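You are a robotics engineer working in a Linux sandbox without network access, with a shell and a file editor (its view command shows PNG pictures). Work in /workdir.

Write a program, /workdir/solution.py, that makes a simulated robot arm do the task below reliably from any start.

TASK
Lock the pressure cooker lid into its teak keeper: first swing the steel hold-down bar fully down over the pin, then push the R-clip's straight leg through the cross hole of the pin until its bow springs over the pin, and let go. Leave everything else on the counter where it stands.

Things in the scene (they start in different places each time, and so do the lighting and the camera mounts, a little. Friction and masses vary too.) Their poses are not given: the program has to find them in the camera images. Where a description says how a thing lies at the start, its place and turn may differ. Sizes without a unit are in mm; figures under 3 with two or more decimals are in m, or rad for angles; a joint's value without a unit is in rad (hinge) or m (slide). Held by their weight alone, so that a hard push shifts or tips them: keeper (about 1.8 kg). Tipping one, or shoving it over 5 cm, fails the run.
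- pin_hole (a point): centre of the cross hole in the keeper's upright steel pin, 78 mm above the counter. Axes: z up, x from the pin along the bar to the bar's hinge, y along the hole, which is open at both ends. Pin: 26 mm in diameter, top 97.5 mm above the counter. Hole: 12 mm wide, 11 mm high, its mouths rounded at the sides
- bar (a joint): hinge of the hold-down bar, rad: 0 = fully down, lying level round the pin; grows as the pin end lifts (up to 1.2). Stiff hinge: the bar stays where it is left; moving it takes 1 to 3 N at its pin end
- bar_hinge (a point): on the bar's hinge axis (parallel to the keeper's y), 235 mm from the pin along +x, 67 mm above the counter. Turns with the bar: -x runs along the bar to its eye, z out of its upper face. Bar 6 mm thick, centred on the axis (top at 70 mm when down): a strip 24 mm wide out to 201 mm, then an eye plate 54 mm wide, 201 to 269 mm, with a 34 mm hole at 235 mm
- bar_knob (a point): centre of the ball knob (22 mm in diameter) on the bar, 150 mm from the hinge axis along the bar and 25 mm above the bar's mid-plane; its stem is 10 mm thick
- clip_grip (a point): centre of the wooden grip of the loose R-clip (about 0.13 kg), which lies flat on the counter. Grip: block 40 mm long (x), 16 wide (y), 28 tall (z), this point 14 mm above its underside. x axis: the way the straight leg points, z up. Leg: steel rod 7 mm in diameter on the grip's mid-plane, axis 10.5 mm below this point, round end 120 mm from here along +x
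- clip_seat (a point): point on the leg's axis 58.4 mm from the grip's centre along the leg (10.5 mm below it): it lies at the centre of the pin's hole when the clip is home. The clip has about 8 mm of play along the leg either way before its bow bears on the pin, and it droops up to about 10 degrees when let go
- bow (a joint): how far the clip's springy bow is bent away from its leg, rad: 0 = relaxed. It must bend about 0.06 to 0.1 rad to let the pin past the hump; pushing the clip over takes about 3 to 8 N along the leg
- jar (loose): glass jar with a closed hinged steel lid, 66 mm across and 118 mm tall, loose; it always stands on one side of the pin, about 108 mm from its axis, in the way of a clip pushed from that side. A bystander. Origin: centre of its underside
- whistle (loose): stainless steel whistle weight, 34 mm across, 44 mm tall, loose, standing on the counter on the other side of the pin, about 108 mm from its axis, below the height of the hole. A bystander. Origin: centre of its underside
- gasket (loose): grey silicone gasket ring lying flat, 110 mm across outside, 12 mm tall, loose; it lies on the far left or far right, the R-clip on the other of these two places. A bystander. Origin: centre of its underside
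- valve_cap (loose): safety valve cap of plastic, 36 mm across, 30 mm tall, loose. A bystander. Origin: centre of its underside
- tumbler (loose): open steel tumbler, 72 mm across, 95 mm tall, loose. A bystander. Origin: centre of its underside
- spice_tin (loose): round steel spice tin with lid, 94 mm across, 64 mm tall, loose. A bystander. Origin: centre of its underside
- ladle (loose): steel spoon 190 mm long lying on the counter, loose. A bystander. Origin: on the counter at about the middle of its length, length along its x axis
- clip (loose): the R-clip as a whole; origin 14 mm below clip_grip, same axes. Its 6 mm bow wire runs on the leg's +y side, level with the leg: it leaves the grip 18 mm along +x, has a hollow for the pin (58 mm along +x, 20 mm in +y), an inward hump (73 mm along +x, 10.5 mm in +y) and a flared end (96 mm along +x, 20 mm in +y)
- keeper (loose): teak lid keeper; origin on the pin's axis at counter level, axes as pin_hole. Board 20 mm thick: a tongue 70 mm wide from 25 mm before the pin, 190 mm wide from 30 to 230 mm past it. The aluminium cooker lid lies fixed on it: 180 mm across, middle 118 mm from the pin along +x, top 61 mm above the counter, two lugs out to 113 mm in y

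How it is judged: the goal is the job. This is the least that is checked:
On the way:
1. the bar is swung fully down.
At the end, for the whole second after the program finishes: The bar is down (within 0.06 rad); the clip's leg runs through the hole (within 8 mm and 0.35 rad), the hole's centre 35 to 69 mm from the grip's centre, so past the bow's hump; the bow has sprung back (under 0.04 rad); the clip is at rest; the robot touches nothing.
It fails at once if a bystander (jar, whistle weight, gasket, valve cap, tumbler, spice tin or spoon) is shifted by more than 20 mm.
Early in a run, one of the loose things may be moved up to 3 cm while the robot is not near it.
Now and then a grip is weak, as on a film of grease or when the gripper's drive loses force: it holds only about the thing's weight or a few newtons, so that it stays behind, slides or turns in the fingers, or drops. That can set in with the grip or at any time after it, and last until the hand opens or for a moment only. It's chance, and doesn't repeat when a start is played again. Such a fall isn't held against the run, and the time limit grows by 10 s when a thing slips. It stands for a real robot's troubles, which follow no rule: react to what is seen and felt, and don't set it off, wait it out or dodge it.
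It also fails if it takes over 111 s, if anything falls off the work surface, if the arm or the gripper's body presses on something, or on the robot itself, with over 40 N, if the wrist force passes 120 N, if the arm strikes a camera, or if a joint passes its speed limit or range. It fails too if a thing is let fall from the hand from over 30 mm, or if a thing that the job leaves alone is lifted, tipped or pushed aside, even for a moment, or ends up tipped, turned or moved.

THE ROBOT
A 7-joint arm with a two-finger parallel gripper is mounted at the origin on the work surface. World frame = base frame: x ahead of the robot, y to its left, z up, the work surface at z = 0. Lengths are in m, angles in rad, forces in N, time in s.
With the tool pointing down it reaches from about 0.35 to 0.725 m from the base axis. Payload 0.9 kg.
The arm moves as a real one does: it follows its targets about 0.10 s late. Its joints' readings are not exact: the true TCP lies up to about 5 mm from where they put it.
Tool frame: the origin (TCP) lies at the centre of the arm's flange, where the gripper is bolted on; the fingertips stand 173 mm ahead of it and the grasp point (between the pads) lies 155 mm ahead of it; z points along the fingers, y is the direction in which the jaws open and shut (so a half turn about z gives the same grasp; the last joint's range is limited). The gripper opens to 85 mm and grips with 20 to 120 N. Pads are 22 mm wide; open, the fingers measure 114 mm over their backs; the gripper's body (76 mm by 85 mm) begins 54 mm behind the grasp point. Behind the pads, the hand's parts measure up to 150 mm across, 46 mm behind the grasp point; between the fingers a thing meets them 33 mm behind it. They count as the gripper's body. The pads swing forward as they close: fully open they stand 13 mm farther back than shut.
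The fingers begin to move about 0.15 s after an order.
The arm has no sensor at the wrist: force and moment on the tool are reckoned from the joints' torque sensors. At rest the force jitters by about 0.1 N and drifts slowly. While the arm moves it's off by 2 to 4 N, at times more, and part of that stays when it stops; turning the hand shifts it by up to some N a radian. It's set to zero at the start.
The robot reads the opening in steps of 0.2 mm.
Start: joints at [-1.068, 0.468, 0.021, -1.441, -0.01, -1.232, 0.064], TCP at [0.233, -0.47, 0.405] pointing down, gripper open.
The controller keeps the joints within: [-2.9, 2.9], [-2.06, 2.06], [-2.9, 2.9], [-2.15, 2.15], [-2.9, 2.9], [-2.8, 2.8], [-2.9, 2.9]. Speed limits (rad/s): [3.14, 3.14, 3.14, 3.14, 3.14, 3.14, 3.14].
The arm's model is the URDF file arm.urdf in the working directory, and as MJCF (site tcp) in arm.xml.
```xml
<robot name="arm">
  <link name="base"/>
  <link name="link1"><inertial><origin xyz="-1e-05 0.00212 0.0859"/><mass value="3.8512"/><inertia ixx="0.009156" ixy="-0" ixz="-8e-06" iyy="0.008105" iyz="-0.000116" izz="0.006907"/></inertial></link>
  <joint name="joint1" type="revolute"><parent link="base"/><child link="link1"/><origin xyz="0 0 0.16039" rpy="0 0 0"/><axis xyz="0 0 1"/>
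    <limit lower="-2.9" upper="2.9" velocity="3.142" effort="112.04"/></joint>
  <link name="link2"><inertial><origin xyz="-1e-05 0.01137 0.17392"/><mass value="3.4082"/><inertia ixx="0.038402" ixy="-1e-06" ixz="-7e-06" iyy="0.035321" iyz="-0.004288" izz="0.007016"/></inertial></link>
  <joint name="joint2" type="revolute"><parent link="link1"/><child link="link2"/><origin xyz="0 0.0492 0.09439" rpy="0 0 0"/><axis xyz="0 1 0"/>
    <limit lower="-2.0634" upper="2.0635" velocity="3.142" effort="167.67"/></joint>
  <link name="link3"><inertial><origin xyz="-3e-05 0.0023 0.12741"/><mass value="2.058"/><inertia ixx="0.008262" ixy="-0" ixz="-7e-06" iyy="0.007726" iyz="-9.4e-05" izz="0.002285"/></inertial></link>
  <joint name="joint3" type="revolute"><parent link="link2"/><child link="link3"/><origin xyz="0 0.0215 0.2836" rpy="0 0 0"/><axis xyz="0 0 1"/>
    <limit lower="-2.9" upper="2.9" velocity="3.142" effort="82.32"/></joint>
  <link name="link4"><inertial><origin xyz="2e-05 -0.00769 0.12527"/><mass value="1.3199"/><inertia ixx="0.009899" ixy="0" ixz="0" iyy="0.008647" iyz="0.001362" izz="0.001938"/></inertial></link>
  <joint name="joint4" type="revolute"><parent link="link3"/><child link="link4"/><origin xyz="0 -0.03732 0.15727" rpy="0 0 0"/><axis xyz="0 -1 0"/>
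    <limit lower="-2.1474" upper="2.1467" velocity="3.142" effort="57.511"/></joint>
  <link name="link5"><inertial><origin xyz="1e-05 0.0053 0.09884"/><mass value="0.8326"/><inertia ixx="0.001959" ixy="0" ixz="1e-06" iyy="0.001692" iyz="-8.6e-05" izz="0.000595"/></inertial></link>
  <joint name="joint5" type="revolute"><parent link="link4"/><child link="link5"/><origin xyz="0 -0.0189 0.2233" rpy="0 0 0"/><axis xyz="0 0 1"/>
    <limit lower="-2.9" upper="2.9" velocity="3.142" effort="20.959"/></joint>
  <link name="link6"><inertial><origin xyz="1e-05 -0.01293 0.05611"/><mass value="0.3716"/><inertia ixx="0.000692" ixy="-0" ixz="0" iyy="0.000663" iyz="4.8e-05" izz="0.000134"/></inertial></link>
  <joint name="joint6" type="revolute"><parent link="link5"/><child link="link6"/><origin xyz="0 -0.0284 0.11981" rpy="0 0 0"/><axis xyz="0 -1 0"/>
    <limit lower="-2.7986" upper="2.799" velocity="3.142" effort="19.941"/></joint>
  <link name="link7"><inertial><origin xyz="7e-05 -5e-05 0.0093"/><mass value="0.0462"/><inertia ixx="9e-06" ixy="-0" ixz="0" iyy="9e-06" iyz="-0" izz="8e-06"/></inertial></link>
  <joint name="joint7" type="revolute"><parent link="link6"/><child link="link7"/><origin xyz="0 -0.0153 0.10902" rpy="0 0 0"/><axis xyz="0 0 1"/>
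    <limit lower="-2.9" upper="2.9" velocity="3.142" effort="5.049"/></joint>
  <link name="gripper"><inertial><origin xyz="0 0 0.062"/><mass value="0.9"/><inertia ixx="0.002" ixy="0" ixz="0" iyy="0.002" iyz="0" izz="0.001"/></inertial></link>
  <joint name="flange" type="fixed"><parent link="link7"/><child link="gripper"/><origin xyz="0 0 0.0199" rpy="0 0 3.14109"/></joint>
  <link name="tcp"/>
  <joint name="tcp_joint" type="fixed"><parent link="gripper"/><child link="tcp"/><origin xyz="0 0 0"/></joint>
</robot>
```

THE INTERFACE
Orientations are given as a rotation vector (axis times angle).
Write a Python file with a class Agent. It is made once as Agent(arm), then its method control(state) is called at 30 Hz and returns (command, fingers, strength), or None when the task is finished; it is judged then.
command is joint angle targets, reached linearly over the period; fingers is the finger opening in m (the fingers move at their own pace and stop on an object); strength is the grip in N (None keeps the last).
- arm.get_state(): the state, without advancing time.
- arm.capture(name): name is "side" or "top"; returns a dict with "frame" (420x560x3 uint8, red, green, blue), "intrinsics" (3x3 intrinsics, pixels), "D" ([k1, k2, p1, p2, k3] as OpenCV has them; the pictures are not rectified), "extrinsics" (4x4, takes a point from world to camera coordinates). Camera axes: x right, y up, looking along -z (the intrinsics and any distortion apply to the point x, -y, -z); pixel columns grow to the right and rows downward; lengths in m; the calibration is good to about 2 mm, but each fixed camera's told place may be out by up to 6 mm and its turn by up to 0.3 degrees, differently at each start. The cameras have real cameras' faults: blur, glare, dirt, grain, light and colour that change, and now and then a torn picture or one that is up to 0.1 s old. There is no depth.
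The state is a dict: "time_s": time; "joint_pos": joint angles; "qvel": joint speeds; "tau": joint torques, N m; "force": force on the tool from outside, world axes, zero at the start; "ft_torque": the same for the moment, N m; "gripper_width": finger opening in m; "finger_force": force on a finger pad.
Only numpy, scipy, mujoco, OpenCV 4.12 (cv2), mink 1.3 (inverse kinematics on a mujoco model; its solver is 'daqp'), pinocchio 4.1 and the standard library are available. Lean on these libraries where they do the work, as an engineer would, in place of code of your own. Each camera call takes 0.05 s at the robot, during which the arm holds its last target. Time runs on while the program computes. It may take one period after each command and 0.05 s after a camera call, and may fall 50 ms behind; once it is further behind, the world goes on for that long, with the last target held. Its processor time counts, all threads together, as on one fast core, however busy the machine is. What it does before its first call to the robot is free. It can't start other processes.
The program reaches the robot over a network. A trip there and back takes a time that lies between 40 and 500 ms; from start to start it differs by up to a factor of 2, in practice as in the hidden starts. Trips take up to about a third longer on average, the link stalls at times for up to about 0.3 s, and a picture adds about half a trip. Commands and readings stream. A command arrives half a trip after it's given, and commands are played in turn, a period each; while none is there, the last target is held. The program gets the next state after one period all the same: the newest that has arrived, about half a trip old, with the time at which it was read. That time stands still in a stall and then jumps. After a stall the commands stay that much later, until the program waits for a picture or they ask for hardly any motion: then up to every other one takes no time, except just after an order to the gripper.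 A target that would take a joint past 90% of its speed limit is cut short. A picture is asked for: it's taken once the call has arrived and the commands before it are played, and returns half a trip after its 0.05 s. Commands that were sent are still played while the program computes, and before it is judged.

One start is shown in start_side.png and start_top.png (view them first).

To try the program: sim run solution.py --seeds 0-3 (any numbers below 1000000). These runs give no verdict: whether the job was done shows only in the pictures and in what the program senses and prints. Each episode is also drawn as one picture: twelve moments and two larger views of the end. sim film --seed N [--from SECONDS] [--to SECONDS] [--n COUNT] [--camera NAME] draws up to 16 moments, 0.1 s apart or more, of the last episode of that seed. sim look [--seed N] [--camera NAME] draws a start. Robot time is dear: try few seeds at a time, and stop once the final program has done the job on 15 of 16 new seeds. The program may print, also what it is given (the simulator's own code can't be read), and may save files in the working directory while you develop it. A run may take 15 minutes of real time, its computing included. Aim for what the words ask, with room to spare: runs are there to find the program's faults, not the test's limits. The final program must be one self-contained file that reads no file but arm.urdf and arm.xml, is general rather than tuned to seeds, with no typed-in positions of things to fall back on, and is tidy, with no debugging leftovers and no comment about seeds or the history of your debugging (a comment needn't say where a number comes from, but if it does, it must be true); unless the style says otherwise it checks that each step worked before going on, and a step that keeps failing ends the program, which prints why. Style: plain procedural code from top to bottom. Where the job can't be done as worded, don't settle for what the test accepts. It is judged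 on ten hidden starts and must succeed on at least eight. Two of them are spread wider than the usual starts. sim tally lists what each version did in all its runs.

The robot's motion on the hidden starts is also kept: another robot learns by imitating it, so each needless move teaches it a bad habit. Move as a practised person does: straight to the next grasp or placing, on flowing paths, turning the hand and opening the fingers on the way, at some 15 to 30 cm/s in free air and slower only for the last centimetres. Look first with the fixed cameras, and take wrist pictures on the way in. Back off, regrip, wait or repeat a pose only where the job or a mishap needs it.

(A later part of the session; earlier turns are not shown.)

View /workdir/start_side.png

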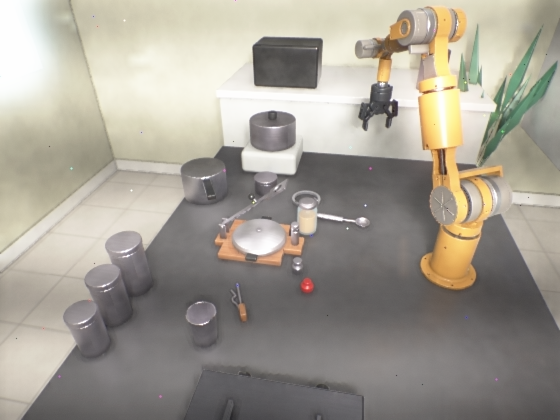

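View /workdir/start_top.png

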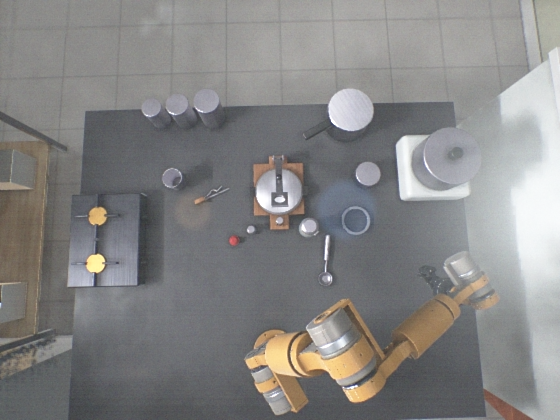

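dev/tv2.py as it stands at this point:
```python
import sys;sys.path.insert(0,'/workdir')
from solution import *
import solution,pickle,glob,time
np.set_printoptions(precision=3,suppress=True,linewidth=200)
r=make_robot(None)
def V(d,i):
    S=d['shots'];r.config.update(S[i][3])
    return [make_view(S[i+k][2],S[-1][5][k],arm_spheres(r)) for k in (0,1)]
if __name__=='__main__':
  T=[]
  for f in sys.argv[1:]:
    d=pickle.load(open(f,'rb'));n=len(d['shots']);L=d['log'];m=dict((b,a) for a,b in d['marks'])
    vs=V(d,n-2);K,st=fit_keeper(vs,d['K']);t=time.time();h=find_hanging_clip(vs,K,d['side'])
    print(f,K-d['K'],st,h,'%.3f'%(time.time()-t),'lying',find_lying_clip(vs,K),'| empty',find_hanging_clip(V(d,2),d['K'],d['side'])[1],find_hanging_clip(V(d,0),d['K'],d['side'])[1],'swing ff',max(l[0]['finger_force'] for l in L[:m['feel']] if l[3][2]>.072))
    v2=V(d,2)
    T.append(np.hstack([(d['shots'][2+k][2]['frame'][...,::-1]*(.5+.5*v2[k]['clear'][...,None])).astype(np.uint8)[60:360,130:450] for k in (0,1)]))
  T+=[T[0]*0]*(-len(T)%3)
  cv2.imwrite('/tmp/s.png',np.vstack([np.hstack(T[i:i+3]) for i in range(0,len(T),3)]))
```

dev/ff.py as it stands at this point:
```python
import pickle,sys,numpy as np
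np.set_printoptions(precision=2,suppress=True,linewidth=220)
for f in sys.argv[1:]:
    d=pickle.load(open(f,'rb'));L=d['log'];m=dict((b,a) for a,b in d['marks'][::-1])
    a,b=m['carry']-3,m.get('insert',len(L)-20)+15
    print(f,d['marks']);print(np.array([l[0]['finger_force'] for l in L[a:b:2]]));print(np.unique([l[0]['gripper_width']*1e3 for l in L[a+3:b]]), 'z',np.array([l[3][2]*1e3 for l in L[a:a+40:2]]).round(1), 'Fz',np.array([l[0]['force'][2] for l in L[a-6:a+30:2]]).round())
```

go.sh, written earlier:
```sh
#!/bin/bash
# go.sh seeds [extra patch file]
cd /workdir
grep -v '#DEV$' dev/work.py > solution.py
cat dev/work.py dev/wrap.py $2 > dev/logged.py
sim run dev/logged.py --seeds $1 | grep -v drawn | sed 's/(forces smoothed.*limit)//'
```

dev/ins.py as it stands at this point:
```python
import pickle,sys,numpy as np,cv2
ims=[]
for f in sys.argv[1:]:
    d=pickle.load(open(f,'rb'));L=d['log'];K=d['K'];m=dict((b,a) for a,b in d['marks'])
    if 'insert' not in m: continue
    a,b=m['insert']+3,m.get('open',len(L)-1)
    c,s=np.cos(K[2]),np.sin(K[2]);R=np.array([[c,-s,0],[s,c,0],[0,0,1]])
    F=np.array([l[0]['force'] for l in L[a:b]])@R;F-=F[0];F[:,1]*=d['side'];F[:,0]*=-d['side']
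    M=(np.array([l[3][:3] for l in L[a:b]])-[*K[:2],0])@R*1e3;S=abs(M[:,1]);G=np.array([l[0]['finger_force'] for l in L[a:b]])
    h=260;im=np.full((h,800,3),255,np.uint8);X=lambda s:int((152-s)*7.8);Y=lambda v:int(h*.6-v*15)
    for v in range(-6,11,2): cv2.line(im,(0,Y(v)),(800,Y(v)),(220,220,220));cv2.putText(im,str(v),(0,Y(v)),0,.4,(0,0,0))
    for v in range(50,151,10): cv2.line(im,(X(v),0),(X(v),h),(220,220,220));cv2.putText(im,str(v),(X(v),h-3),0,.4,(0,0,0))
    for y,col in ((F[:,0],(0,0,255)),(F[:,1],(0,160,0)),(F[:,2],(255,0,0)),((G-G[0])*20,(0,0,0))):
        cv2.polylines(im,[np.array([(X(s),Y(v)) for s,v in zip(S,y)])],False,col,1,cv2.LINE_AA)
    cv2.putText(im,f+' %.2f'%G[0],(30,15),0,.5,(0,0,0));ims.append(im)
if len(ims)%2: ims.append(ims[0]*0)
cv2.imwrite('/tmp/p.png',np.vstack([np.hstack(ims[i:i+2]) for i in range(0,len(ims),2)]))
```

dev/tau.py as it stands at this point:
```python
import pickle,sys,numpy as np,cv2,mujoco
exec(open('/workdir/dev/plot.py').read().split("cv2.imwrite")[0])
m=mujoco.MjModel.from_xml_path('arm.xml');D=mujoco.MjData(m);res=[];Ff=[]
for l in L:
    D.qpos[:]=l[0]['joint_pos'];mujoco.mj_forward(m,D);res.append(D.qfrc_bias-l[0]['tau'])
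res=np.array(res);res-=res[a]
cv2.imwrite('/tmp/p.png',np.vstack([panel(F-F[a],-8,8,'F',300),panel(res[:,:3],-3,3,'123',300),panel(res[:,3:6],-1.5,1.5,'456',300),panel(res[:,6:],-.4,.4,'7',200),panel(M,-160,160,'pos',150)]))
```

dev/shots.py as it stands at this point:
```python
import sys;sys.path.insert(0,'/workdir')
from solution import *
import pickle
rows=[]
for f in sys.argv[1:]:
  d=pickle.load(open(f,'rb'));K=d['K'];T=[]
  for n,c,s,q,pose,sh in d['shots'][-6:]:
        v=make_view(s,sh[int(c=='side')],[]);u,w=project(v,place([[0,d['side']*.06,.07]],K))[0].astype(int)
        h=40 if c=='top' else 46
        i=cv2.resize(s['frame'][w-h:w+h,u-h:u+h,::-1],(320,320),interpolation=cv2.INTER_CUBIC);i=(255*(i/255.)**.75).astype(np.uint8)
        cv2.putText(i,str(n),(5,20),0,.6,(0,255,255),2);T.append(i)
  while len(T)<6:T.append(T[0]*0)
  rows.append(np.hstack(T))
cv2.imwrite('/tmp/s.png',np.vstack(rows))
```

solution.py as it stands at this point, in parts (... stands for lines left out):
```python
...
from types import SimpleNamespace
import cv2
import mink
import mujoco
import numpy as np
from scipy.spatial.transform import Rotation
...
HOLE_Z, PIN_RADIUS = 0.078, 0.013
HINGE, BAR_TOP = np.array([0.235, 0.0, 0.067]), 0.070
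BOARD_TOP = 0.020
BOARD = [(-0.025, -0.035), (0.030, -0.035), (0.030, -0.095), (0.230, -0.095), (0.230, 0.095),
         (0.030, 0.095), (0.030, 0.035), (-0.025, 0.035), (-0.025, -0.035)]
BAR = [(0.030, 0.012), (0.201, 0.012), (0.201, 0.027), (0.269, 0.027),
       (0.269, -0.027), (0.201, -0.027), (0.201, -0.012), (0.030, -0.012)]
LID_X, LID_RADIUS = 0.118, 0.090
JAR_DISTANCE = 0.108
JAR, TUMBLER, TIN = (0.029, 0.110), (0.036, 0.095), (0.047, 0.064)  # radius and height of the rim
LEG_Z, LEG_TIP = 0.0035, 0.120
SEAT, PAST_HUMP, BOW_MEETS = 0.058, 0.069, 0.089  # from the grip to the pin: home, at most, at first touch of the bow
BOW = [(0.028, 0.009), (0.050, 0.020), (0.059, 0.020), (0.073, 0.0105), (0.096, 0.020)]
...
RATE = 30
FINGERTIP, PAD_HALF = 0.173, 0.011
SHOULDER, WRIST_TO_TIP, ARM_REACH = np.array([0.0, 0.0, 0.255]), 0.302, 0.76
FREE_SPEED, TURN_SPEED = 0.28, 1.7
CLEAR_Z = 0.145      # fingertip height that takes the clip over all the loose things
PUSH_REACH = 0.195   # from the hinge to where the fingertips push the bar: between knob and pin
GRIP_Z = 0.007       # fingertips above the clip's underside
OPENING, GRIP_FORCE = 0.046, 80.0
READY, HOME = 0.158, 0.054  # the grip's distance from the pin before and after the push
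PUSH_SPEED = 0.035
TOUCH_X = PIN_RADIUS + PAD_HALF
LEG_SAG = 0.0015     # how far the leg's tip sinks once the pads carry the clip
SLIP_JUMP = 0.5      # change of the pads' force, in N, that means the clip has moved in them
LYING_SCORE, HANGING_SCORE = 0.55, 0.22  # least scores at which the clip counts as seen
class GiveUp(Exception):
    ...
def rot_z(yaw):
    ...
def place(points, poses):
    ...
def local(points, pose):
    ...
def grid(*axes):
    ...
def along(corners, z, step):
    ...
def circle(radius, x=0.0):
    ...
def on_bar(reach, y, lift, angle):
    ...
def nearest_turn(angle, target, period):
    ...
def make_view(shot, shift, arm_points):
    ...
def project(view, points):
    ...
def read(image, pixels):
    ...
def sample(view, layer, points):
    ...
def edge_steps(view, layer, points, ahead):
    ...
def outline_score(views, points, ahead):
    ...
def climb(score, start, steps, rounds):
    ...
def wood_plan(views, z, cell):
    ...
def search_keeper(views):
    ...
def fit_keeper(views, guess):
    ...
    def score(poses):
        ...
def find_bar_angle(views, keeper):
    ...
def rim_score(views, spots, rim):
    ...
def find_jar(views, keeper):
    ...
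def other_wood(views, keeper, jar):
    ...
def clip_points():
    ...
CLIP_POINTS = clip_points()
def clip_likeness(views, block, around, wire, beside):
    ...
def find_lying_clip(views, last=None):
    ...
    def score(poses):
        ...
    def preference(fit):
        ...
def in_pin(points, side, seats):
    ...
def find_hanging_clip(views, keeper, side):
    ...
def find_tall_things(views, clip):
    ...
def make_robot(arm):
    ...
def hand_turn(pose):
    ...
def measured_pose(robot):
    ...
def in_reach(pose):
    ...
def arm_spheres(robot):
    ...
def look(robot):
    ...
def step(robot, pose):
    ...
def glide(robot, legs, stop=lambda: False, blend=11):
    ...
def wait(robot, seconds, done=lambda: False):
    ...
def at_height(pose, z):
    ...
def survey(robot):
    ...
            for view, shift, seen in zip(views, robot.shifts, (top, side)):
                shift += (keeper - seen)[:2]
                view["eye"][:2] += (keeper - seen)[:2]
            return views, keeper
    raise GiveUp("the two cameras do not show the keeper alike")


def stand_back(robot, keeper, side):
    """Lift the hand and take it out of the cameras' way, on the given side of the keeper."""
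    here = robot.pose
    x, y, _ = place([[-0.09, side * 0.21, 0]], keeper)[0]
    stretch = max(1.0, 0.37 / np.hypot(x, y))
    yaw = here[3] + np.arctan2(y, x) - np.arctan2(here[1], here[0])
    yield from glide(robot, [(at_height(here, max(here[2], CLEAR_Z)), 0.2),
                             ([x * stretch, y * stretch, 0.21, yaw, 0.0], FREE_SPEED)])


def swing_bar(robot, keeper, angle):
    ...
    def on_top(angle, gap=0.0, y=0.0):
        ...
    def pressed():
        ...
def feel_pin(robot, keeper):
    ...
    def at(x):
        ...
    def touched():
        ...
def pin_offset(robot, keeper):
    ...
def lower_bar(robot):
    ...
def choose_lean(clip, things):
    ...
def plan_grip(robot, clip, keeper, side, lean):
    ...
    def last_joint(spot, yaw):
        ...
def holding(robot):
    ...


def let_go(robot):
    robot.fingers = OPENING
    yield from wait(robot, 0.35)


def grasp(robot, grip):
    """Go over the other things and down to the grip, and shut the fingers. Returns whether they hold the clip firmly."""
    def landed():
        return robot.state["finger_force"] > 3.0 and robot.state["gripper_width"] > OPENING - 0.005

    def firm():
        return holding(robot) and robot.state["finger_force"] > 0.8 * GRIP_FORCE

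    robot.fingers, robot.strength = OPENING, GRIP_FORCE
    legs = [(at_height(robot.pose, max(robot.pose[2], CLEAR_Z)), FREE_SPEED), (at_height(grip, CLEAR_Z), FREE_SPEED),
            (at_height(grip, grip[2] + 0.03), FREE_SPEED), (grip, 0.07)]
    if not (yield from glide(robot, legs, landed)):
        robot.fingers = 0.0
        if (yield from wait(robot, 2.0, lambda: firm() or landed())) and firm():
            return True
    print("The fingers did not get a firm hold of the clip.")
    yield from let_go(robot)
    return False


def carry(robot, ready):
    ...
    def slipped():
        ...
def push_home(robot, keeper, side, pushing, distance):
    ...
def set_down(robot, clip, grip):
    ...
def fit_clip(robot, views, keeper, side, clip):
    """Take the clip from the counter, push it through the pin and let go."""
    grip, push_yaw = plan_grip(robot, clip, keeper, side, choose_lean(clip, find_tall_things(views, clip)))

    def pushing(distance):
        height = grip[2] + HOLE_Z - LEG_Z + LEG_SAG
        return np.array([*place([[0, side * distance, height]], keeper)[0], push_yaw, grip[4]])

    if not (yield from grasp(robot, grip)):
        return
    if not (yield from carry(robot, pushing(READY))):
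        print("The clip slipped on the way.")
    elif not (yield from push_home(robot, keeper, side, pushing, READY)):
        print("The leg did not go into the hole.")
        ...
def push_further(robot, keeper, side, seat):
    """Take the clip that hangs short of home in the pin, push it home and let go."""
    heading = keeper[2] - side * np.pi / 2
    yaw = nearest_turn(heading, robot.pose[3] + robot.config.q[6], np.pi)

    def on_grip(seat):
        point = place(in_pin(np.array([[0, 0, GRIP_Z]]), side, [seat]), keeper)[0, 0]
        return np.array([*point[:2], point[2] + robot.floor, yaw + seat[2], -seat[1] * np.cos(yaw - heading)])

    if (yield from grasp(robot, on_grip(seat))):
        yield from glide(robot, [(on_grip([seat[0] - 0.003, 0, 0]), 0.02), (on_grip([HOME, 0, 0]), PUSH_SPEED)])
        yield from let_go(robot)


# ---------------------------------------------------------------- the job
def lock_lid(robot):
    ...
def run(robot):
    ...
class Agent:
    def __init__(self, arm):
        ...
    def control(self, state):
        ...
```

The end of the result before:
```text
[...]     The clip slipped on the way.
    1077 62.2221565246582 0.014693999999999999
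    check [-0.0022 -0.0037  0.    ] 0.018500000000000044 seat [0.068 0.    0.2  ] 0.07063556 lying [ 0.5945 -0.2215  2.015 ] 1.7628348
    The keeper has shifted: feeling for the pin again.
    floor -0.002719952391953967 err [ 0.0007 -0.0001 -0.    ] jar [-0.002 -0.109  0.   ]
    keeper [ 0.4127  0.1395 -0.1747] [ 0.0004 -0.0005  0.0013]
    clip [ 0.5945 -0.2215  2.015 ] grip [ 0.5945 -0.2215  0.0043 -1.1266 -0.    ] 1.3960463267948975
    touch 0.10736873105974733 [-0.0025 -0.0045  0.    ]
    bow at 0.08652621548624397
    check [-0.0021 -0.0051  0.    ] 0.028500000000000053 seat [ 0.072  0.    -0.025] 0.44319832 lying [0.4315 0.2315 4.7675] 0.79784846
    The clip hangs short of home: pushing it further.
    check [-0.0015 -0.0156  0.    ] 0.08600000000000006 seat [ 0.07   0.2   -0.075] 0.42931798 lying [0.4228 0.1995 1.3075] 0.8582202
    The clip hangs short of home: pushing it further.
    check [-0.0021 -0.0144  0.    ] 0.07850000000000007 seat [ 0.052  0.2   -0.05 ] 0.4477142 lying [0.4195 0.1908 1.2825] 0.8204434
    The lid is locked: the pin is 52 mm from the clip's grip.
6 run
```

```bash
cd /workdir; F="data/r15090352.pkl data/r15090884.pkl data/r15092886.pkl data/r15093175.pkl data/r15112760.pkl data/r15112860.pkl"
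cat > dev/ins.py <<'E'
import pickle,sys,numpy as np,cv2
ims=[]
for f in sys.argv[1:]:
  d=pickle.load(open(f,'rb'));L=d['log'];K=d['K'];MK=d['marks']+[(len(L)-1,'end')]
  for (a,nm),(b,_) in zip(MK,MK[1:]):
    if nm!='insert': continue
    a+=10;b=min(b+14,len(L))
    c,s=np.cos(K[2]),np.sin(K[2]);R=np.array([[c,-s,0],[s,c,0],[0,0,1]])
    F=np.array([l[0]['force'] for l in L[a:b]])@R;F[:,1]*=d['side'];F[:,0]*=-d['side']
    M=(np.array([l[3][:3] for l in L[a:b]])-[*K[:2],0])@R*1e3;S=abs(M[:,1]);G=np.array([l[0]['finger_force'] for l in L[a:b]])
    i0=np.argmax(S<153);F-=F[i0]
    h=230;im=np.full((h,900,3),255,np.uint8);X=lambda s:int((160-s)*7.5);Y=lambda v:int(h*.6-np.clip(v,-9,12)*13)
    for v in range(-6,11,2): cv2.line(im,(0,Y(v)),(900,Y(v)),(220,220,220));cv2.putText(im,str(v),(0,Y(v)),0,.4,(0,0,0))
    for v in range(50,151,10): cv2.line(im,(X(v),0),(X(v),h),(220,220,220));cv2.putText(im,str(v),(X(v),h-3),0,.4,(0,0,0))
    for y,col in ((F[:,0],(0,0,255)),(F[:,1],(0,160,0)),(F[:,2],(255,0,0)),((G-G[i0])*30,(0,0,0))):
        cv2.polylines(im,[np.array([(X(s),Y(v)) for s,v in zip(S,y)])],False,col,1,cv2.LINE_AA)
    cv2.putText(im,f+' %.2f side %d'%(G[i0],d['side']),(30,15),0,.5,(0,0,0));ims.append(im)
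if len(ims)%2: ims.append(ims[0]*0)
cv2.imwrite('/tmp/p.png',np.vstack([np.hstack(ims[i:i+2]) for i in range(0,len(ims),2)]))
E
cat > dev/fin.py <<'E'
import sys;sys.path.insert(0,'/workdir/dev')
from tv2 import *
rows=[]
for f in sys.argv[1:]:
    d=pickle.load(open(f,'rb'));n=len(d['shots']);vs=V(d,n-2);K=fit_keeper(vs,search_keeper(vs))[0];T=[]
    sd=d['side'] or 1
    P=grid(np.arange(.05,-.05,-.0005),np.arange(.11,-.09,-.0005)*sd,[.078]).reshape(200,-1,3)
    for k in (0,1):
        i=cv2.remap(d['shots'][n-2+k][2]['frame'][...,::-1],project(vs[k],place(P.reshape(-1,3),K)).reshape(200,-1,2),None,cv2.INTER_CUBIC)
        i=cv2.normalize(i,None,0,255,cv2.NORM_MINMAX)
        if k==0:
            for y in range(-80,110,10): cv2.line(i,(220-2*y,0),(220-2*y,14 if y%50==0 else 6),(0,255,0))
            cv2.putText(i,f[5:-4],(0,195),0,.5,(0,255,255))
        T.append(i)
    rows.append(np.hstack(T))
rows+=[rows[0]*0]*(-len(rows)%2)
cv2.imwrite('/tmp/s.png',np.vstack([np.hstack(rows[i:i+2]) for i in range(0,len(rows),2)]))
E
python dev/ins.py $F; python dev/fin.py $F data/r14775213.pkl data/r14775503.pkl data/r14806305.pkl data/r14806174.pkl
```

View /tmp/s.png

View /tmp/p.png

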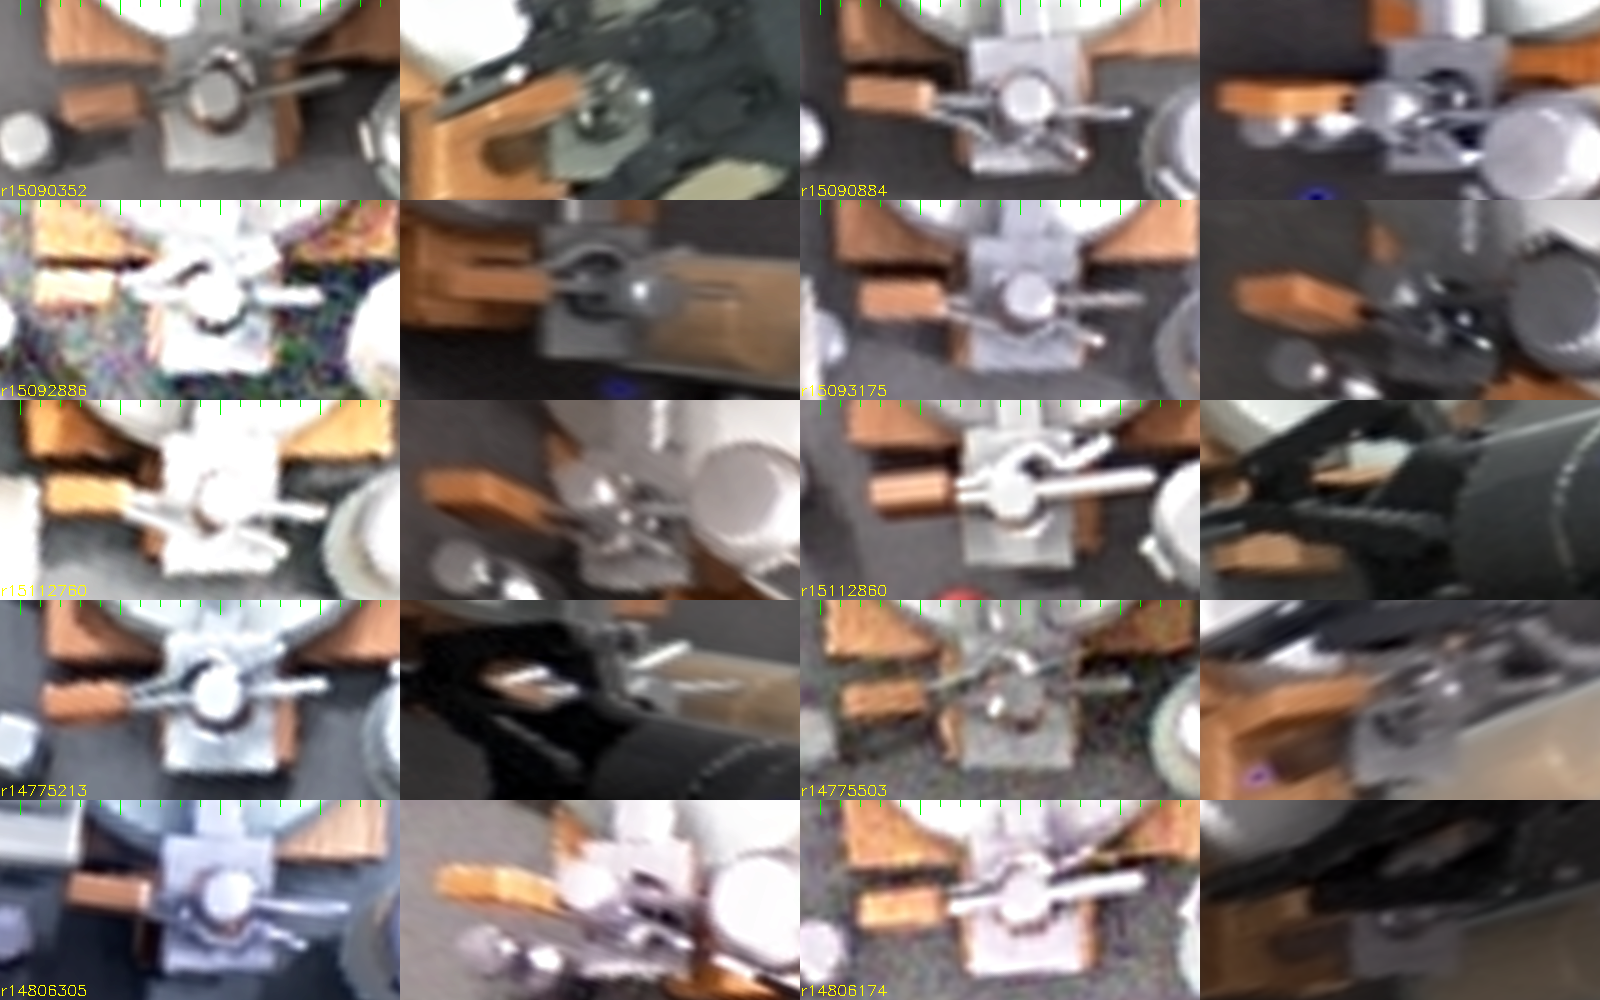

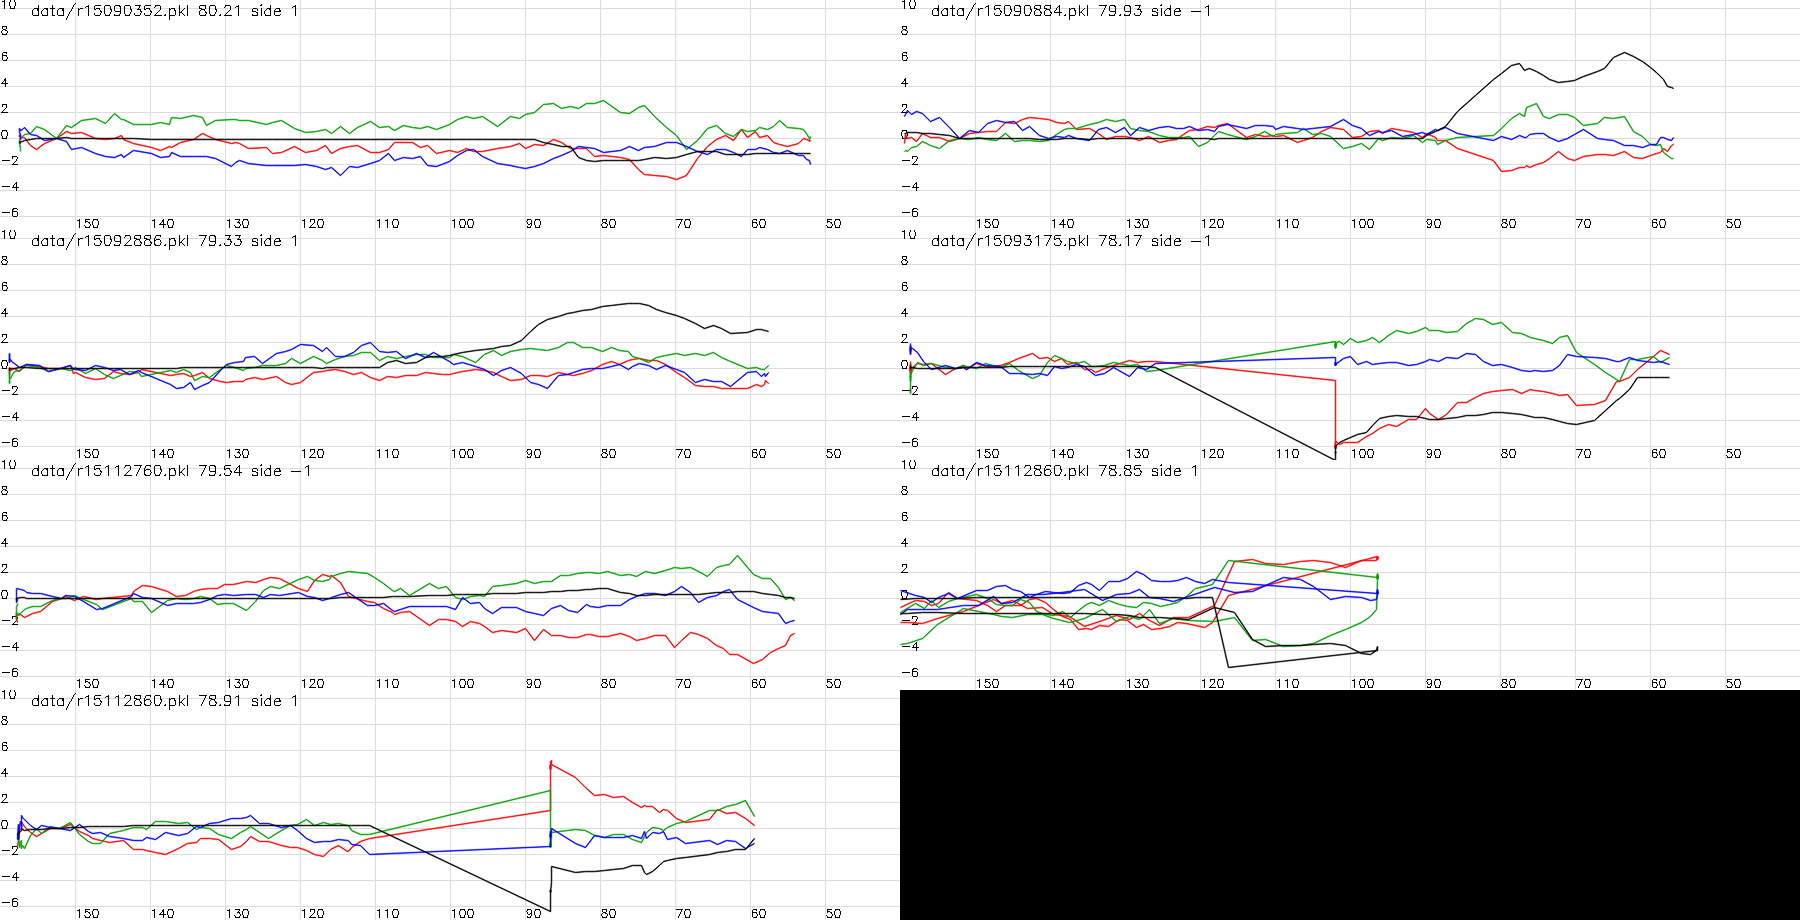

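```bash
cd /workdir; cat > dev/probe.py <<'E'

def push_home(robot, keeper, side, pushing, distance):
    x=np.array([*rot_z(keeper[2])[:,0],0,0])*-side   # away from the bow
    off=x*.024
    yield from glide(robot,[(pushing(READY)+off,.06),(pushing(.108)+off,.08)])
    yield from wait(robot,.9)
    ff=robot.state['finger_force'];H=[]
    def st():
        H.append(((measured_pose(robot)-pushing(.108))@x*1e3,robot.state['finger_force']-ff))
        return abs(H[-1][1])>.04
    yield from glide(robot,[(pushing(.108)+x*.01,.005)],st,blend=3)
    on=[h for h in H if abs(h[1])<.01][-1][0]
    print('PROBE side',side,'yaw %.2f'%(robot.pose[3]-keeper[2]),'q7 %.2f'%robot.config.q[6],'K',keeper,'leg x error %.1f'%((on-16.5)*side),np.array(H[-5:]).round(2).tolist())
    raise GiveUp('probe')
E
dev/go.sh 1-2 dev/probe.py | grep -E "PROBE|floor|slip";  dev/go.sh 7-12 dev/probe.py | grep -E "PROBE|floor|slip"
```

```text
    floor -0.0028470474939485957 err [0.0024 0.0008 0.    ] jar [-0.018 -0.105  0.   ]
    PROBE side 1.0 yaw -1.57 q7 1.81 K [0.4412 0.1121 0.3135] leg x error 1.1 [[17.82, 0.0], [17.77, 0.0], [17.65, 0.01], [17.52, 0.03], [17.34, 0.09]]
    floor -0.002825964834618472 err [-0.0052  0.0015  0.    ] jar [-0.026 -0.093  0.   ]
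    PROBE side 1.0 yaw -1.57 q7 1.92 K [ 0.4282 -0.1101 -0.2885] leg x error 1.6 [[18.36, 0.0], [18.23, 0.0], [18.15, 0.01], [18.02, 0.04], [17.96, 0.05]]
    floor -0.003103993150106066 err [-0.0019  0.0004  0.    ] jar [-0.022 -0.109  0.   ]
    PROBE side 1.0 yaw -1.57 q7 2.14 K [ 0.4926  0.0558 -0.1935] leg x error -0.6 [[15.92, 0.01], [15.87, 0.01], [15.82, 0.02], [15.73, 0.03], [15.53, 0.07]]
    floor -0.0028537049752466737 err [0.0023 0.0005 0.    ] jar [-0.022  0.113  0.   ]
    PROBE side -1.0 yaw -1.57 q7 1.26 K [0.4574 0.0202 0.1983] leg x error 2.9 [[13.55, -0.01], [13.51, -0.02], [13.42, -0.03], [13.31, -0.04], [13.18, -0.05]]
    floor -0.00297170923190454 err [-0.0041 -0.0008 -0.    ] jar [-0.014 -0.105  0.   ]
    PROBE side 1.0 yaw -1.57 q7 1.70 K [0.4701 0.0099 0.1925] leg x error 2.6 [[19.62, 0.0], [19.46, 0.0], [19.13, 0.0], [18.96, 0.02], [18.85, 0.04]]
    floor -0.003253063650152016 err [ 0.0014 -0.0003 -0.    ] jar [-0.026  0.113  0.   ]
    PROBE side -1.0 yaw 1.57 q7 -1.45 K [ 0.5212  0.0137 -0.244 ] leg x error 3.4 [[13.45, 0.0], [13.28, -0.0], [13.24, -0.0], [13.24, -0.0], [13.07, 0.0]]
    floor -0.0029873437315628137 err [-0.0011  0.0004  0.    ] jar [-0.018  0.105  0.   ]
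    PROBE side -1.0 yaw 1.57 q7 -1.31 K [ 0.4752  0.0458 -0.3252] leg x error 3.5 [[13.23, 0.0], [13.06, -0.0], [12.98, -0.01], [12.86, -0.01], [12.78, -0.02]]
    floor -0.002827449175863056 err [ 0.0005 -0.0001 -0.    ] jar [-0.014 -0.113  0.   ]
    The clip slipped on the way.
    floor -0.002771826371700953 err [-0.0018  0.0003  0.    ] jar [-0.006 -0.113  0.   ]
    PROBE side 1.0 yaw 1.57 q7 -0.79 K [ 0.4192  0.1412 -0.1885] leg x error 3.5 [[20.02, -0.01], [19.9, -0.01], [19.78, -0.03], [19.75, -0.03], [19.64, -0.05]]
```

```bash
cd /workdir; python - <<'E'
s=open('dev/work.py').read()
s=s.replace('''def stand_back(robot''','''def lift_off(robot, keeper):
    """The first legs of a path: up to the clear height, easing away from the pin if the fingertips are at it."""
    here, legs = robot.pose, []
    if np.linalg.norm(local(here[:3], keeper) - [TOUCH_X, 0, BAR_TOP]) < 0.025:
        here = here + [*(rot_z(keeper[2]) @ [0.010, 0, 0.002]), 0, 0]
        legs.append((here, 0.05))
    return legs + [(at_height(here, max(here[2], CLEAR_Z)), FREE_SPEED)]


def stand_back(robot''')
s=s.replace('''    yield from glide(robot, [(at_height(here, max(here[2], CLEAR_Z)), 0.2),
                             ([x * stretch, y * stretch, 0.21, yaw, 0.0], FREE_SPEED)])''','''    yield from glide(robot, lift_off(robot, keeper) + [([x * stretch, y * stretch, 0.21, yaw, 0.0], FREE_SPEED)])''')
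s=s.replace("def grasp(robot, grip)","def grasp(robot, keeper, grip)").replace("grasp(robot, grip)","grasp(robot, keeper, grip)").replace("grasp(robot, on_grip","grasp(robot, keeper, on_grip")
s=s.replace('''    legs = [(at_height(robot.pose, max(robot.pose[2], CLEAR_Z)), FREE_SPEED), (at_height(grip, CLEAR_Z), FREE_SPEED),
            (at_height(grip, grip[2] + 0.03), FREE_SPEED), (grip, 0.07)]''','''    legs = lift_off(robot, keeper)
    legs += [(at_height(grip, CLEAR_Z), FREE_SPEED), (at_height(grip, grip[2] + 0.03), FREE_SPEED), (grip, 0.07)]''')
open('dev/work.py','w').write(s)
E
dev/go.sh 7-12 dev/probe.py | grep -E "PROBE|slip|data"
```

```text
    PROBE side 1.0 yaw -1.57 q7 2.14 K [ 0.4926  0.0558 -0.1935] leg x error -1.5 [[15.12, -0.0], [15.03, 0.01], [14.96, 0.02], [14.89, 0.03], [14.79, 0.04]]
    /workdir/data/r15337805.pkl
    PROBE side -1.0 yaw -1.57 q7 1.26 K [0.4574 0.0202 0.1983] leg x error -0.8 [[17.05, -0.02], [16.96, -0.03], [16.96, -0.03], [16.86, -0.04], [16.69, -0.05]]
    /workdir/data/r15338313.pkl
    The clip slipped on the way.
    /workdir/data/r15345725.pkl
    PROBE side 1.0 yaw -1.57 q7 1.70 K [0.4701 0.0099 0.1925] leg x error -2.1 [[14.9, 0.0], [14.73, 0.0], [14.57, -0.0], [14.4, 0.0], [14.23, 0.06]]
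    PROBE side -1.0 yaw 1.57 q7 -1.45 K [ 0.5212  0.0137 -0.244 ] leg x error 1.4 [[15.36, -0.0], [15.23, -0.0], [15.07, -0.0], [14.91, -0.02], [14.8, -0.05]]
    /workdir/data/r15340373.pkl
    The clip slipped on the way.
    /workdir/data/r15365023.pkl
    PROBE side -1.0 yaw 1.57 q7 -1.31 K [ 0.475   0.0459 -0.3252] leg x error 3.8 [[13.88, -0.02], [13.52, -0.01], [13.12, -0.0], [12.86, -0.01], [12.66, 0.01]]
    The clip slipped on the way.
    The clip slipped on the way.
    /workdir/data/r15368645.pkl
    PROBE side 1.0 yaw 1.57 q7 -0.75 K [ 0.429   0.1473 -0.2302] leg x error 2.6 [[19.3, 0.0], [19.14, 0.0], [18.97, -0.01], [18.84, -0.02], [18.75, -0.04]]
```

```bash
cd /workdir; cat > dev/ff.py <<'E'
import pickle,sys,numpy as np
np.set_printoptions(precision=2,suppress=True,linewidth=250)
for f in sys.argv[1:]:
    d=pickle.load(open(f,'rb'));L=d['log'];MK=d['marks']+[(len(L)-1,'end')];print(f,MK)
    for (a,n),(b,n2) in zip(MK,MK[1:]):
        if n=='carry' and n2!='insert':
            print(' ',n2,[(round(l[3][2]*1e3),round(l[0]['finger_force'],2),round(l[0]['gripper_width']*1e3,1)) for l in L[a+8:min(b+6,len(L))]][-26:])
            if n2=='setdown':
                c=[m for m,_ in MK if m>b][0];print('   down',[(round(l[3][2]*1e3),round(l[0]['finger_force'],1),round(l[0]['force'][2])) for l in L[b+6:min(c,b+220):6]])
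E
python dev/ff.py data/r15345725.pkl data/r15365023.pkl data/r15368645.pkl data/r15112860.pkl
```

```text
data/r15345725.pkl [(0, 'swing'), (232, 'felt'), (232, 'toclip'), (306, 'grip'), (330, 'carry'), (350, 'setdown'), (567, 'toclip'), (654, 'grip'), (677, 'carry'), (901, 'end')]
  setdown [(5, 82.55, 14.1), (5, 82.55, 14.1), (5, 82.55, 14.1), (5, 82.55, 14.1), (5, 82.55, 14.1), (5, 82.55, 14.1), (5, 82.55, 14.1), (5, 82.55, 14.1), (5, 82.55, 14.1), (5, 82.0, 14.1), (5, 81.02, 14.1), (5, 80.67, 14.1), (6, 37.48, 15.3), (9, 24.24, 15.4), (13, 22.15, 15.4), (16, 83.25, 14.1), (22, 82.6, 14.1), (34, 82.61, 14.1)]
   down [(43, 82.6, -7), (94, 82.7, -3), (119, 82.8, -4), (144, 82.8, -2), (148, 82.9, -2), (128, 84.3, 7), (125, 84.3, 9), (121, 84.4, 8), (116, 84.5, 7), (105, 83.1, -2), (95, 83.1, -2), (83, 83.1, -2), (69, 83.1, -2), (58, 83.1, -2), (46, 23.6, -2), (28, 23.6, -3), (17, 23.6, 0), (11, 24.0, 4), (7, 26.5, 23), (6, 0.0, 2), (3, 0.0, 2), (10, 0.0, -3), (67, 0.0, -2), (116, 0.0, -2), (149, 0.0, -1), (168, 0.0, -3), (210, 0.0, -3), (210, 0.0, -2), (210, 0.0, -3), (210, 0.0, -2), (210, 0.0, -2), (210, 0.0, -2), (210, 0.0, -1), (210, 0.0, -2), (210, 0.0, -2), (210, 0.0, 0)]
  end [(80, 78.64, 14.3), (80, 78.64, 14.3), (80, 78.64, 14.3), (80, 78.64, 14.3), (80, 78.64, 14.3), (80, 78.64, 14.3), (80, 78.64, 14.3), (80, 78.64, 14.3), (80, 78.64, 14.3), (80, 78.64, 14.3), (80, 78.64, 14.3), (80, 78.64, 14.3), (80, 78.64, 14.3), (80, 78.64, 14.3), (80, 78.64, 14.3), (80, 78.64, 14.3), (80, 78.64, 14.3), (80, 78.64, 14.3), (80, 78.64, 14.3), (80, 78.64, 14.3), (80, 78.64, 14.3), (80, 78.64, 14.3), (80, 78.64, 14.3), (80, 78.64, 14.3), (80, 78.64, 14.3), (80, 78.64, 14.3)]
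data/r15365023.pkl [(0, 'swing'), (208, 'felt'), (208, 'toclip'), (281, 'grip'), (305, 'carry'), (320, 'setdown'), (488, 'toclip'), (548, 'grip'), (572, 'carry'), (804, 'end')]
  setdown [(4, 82.13, 14.3), (4, 82.13, 14.3), (4, 82.13, 14.3), (4, 82.13, 14.3), (4, 82.13, 14.3), (4, 81.78, 14.3), (4, 81.36, 14.3), (4, 38.17, 15.3), (4, 15.84, 15.6), (4, 12.44, 15.8), (4, 11.43, 15.8), (4, 11.23, 15.8), (4, 11.13, 15.8)]
   down [(6, 10.6, -3), (39, 82.8, -4), (73, 82.9, -2), (93, 82.9, -1), (131, 82.9, 0), (149, 83.0, 1), (142, 83.0, 1), (123, 83.0, 1), (120, 83.0, 2), (112, 22.5, 0), (108, 22.5, 0), (99, 22.5, 0), (88, 22.5, 0), (78, 22.5, 0), (65, 22.5, 0), (53, 22.5, -1), (30, 22.5, 0), (20, 22.9, 3), (12, 22.9, 2), (10, 26.9, 33), (10, 27.4, 36), (3, 0.0, 0), (5, 0.0, -3), (47, 0.0, -1), (95, 0.0, -1), (144, 0.0, 0), (163, 0.0, 1)]
  end [(80, 79.59, 14.3), (80, 79.59, 14.3), (80, 79.59, 14.3), (80, 79.59, 14.3), (80, 79.58, 14.3), (80, 79.58, 14.3), (80, 79.57, 14.3), (80, 79.57, 14.3), (80, 79.57, 14.3), (80, 79.57, 14.3), (80, 79.56, 14.3), (80, 79.56, 14.3), (80, 79.56, 14.3), (80, 79.56, 14.3), (80, 79.57, 14.3), (80, 79.58, 14.3), (80, 79.58, 14.3), (80, 79.59, 14.3), (80, 79.6, 14.3), (80, 79.61, 14.3), (80, 79.58, 14.3), (80, 79.57, 14.3), (80, 79.58, 14.3), (80, 79.59, 14.3), (80, 79.59, 14.3), (80, 79.59, 14.3)]
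data/r15368645.pkl [(0, 'swing'), (212, 'felt'), (212, 'toclip'), (302, 'grip'), (328, 'carry'), (336, 'setdown'), (412, 'toclip'), (479, 'grip'), (506, 'carry'), (532, 'setdown'), (694, 'toclip'), (762, 'grip'), (791, 'carry'), (1008, 'end')]
  setdown [(4, 16.87, 15.6), (4, 7.65, 15.8), (4, 6.39, 15.8), (4, 5.99, 15.8), (4, 5.9, 15.8), (4, 5.89, 15.8)]
   down [(4, 5.9, 2), (4, 5.9, 1), (14, 4.3, -1), (26, 0.0, -1), (73, 0.0, -2), (113, 0.0, -1), (138, 0.0, 0), (145, 0.0, 0), (145, 0.0, 0), (144, 0.0, 1), (157, 0.0, 0), (171, 0.0, -2)]
  setdown [(5, 80.69, 14.3), (5, 80.69, 14.3), (5, 80.69, 14.3), (5, 80.69, 14.3), (5, 80.69, 14.3), (5, 80.69, 14.3), (5, 80.69, 14.3), (5, 80.69, 14.3), (5, 80.69, 14.3), (5, 80.69, 14.3), (5, 80.69, 14.3), (5, 80.68, 14.3), (5, 80.24, 14.3), (5, 78.9, 14.3), (5, 78.84, 14.3), (5, 78.85, 14.3), (7, 78.85, 14.3), (10, 78.74, 14.1), (19, 38.43, 15.3), (26, 14.51, 15.6), (34, 83.67, 13.9), (43, 82.59, 13.9), (52, 82.59, 13.9), (61, 82.6, 13.9)]
   down [(68, 82.6, -3), (122, 82.6, -1), (145, 82.7, 0), (143, 82.7, -1), (133, 82.7, -1), (125, 82.7, 0), (120, 82.7, -1), (116, 82.7, -3), (108, 82.7, -1), (100, 82.7, 0), (88, 82.7, 1), (79, 82.7, 1), (63, 82.7, -1), (49, 82.7, -1), (33, 82.7, -1), (22, 82.7, 0), (15, 84.1, 10), (9, 83.9, 7), (7, 85.0, 15), (5, 0.0, 2), (5, 0.0, 0), (40, 0.0, -1), (98, 0.0, -1), (138, 0.0, 1), (153, 0.0, 0), (168, 0.0, 0)]
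  end [(80, 78.69, 14.3), (80, 78.69, 14.3), (80, 78.68, 14.3), (80, 78.68, 14.3), (80, 78.68, 14.3), (81, 78.69, 14.3), (81, 78.69, 14.3), (81, 78.69, 14.3), (81, 78.69, 14.3), (81, 78.69, 14.3), (81, 78.69, 14.3), (81, 78.69, 14.3), (81, 78.69, 14.3), (81, 78.69, 14.3), (81, 78.69, 14.3), (80, 78.69, 14.3), (80, 78.69, 14.3), (80, 78.69, 14.3), (80, 78.69, 14.3), (80, 78.69, 14.3), (80, 78.69, 14.3), (80, 78.69, 14.3), (80, 78.69, 14.3), (80, 78.69, 14.3), (80, 78.67, 14.3), (80, 78.66, 14.3)]
data/r15112860.pkl [(0, 'swing'), (213, 'felt'), (213, 'toclip'), (298, 'grip'), (324, 'carry'), (423, 'insert'), (539, 'setdown'), (798, 'swing'), (959, 'felt'), (959, 'toclip'), (1044, 'grip'), (1071, 'carry'), (1077, 'setdown'), (1154, 'swing'), (1296, 'felt'), (1296, 'toclip'), (1381, 'grip'), (1408, 'carry'), (1507, 'insert'), (1605, 'open'), (1655, 'toclip'), (1702, 'grip'), (1807, 'toclip'), (1856, 'grip'), (1977, 'end')]
  setdown [(4, 16.8, 15.6), (4, 7.78, 15.8), (4, 6.1, 15.8), (4, 6.02, 15.8)]
   down [(4, 6.0, 1), (4, 6.0, 1), (5, 5.8, -1), (21, 3.1, -3), (67, 0.0, 0), (101, 0.0, 1), (137, 0.0, 1), (144, 0.0, -1), (144, 0.0, -1), (144, 0.0, -1), (153, 0.0, 1), (166, 0.0, 0)]
```

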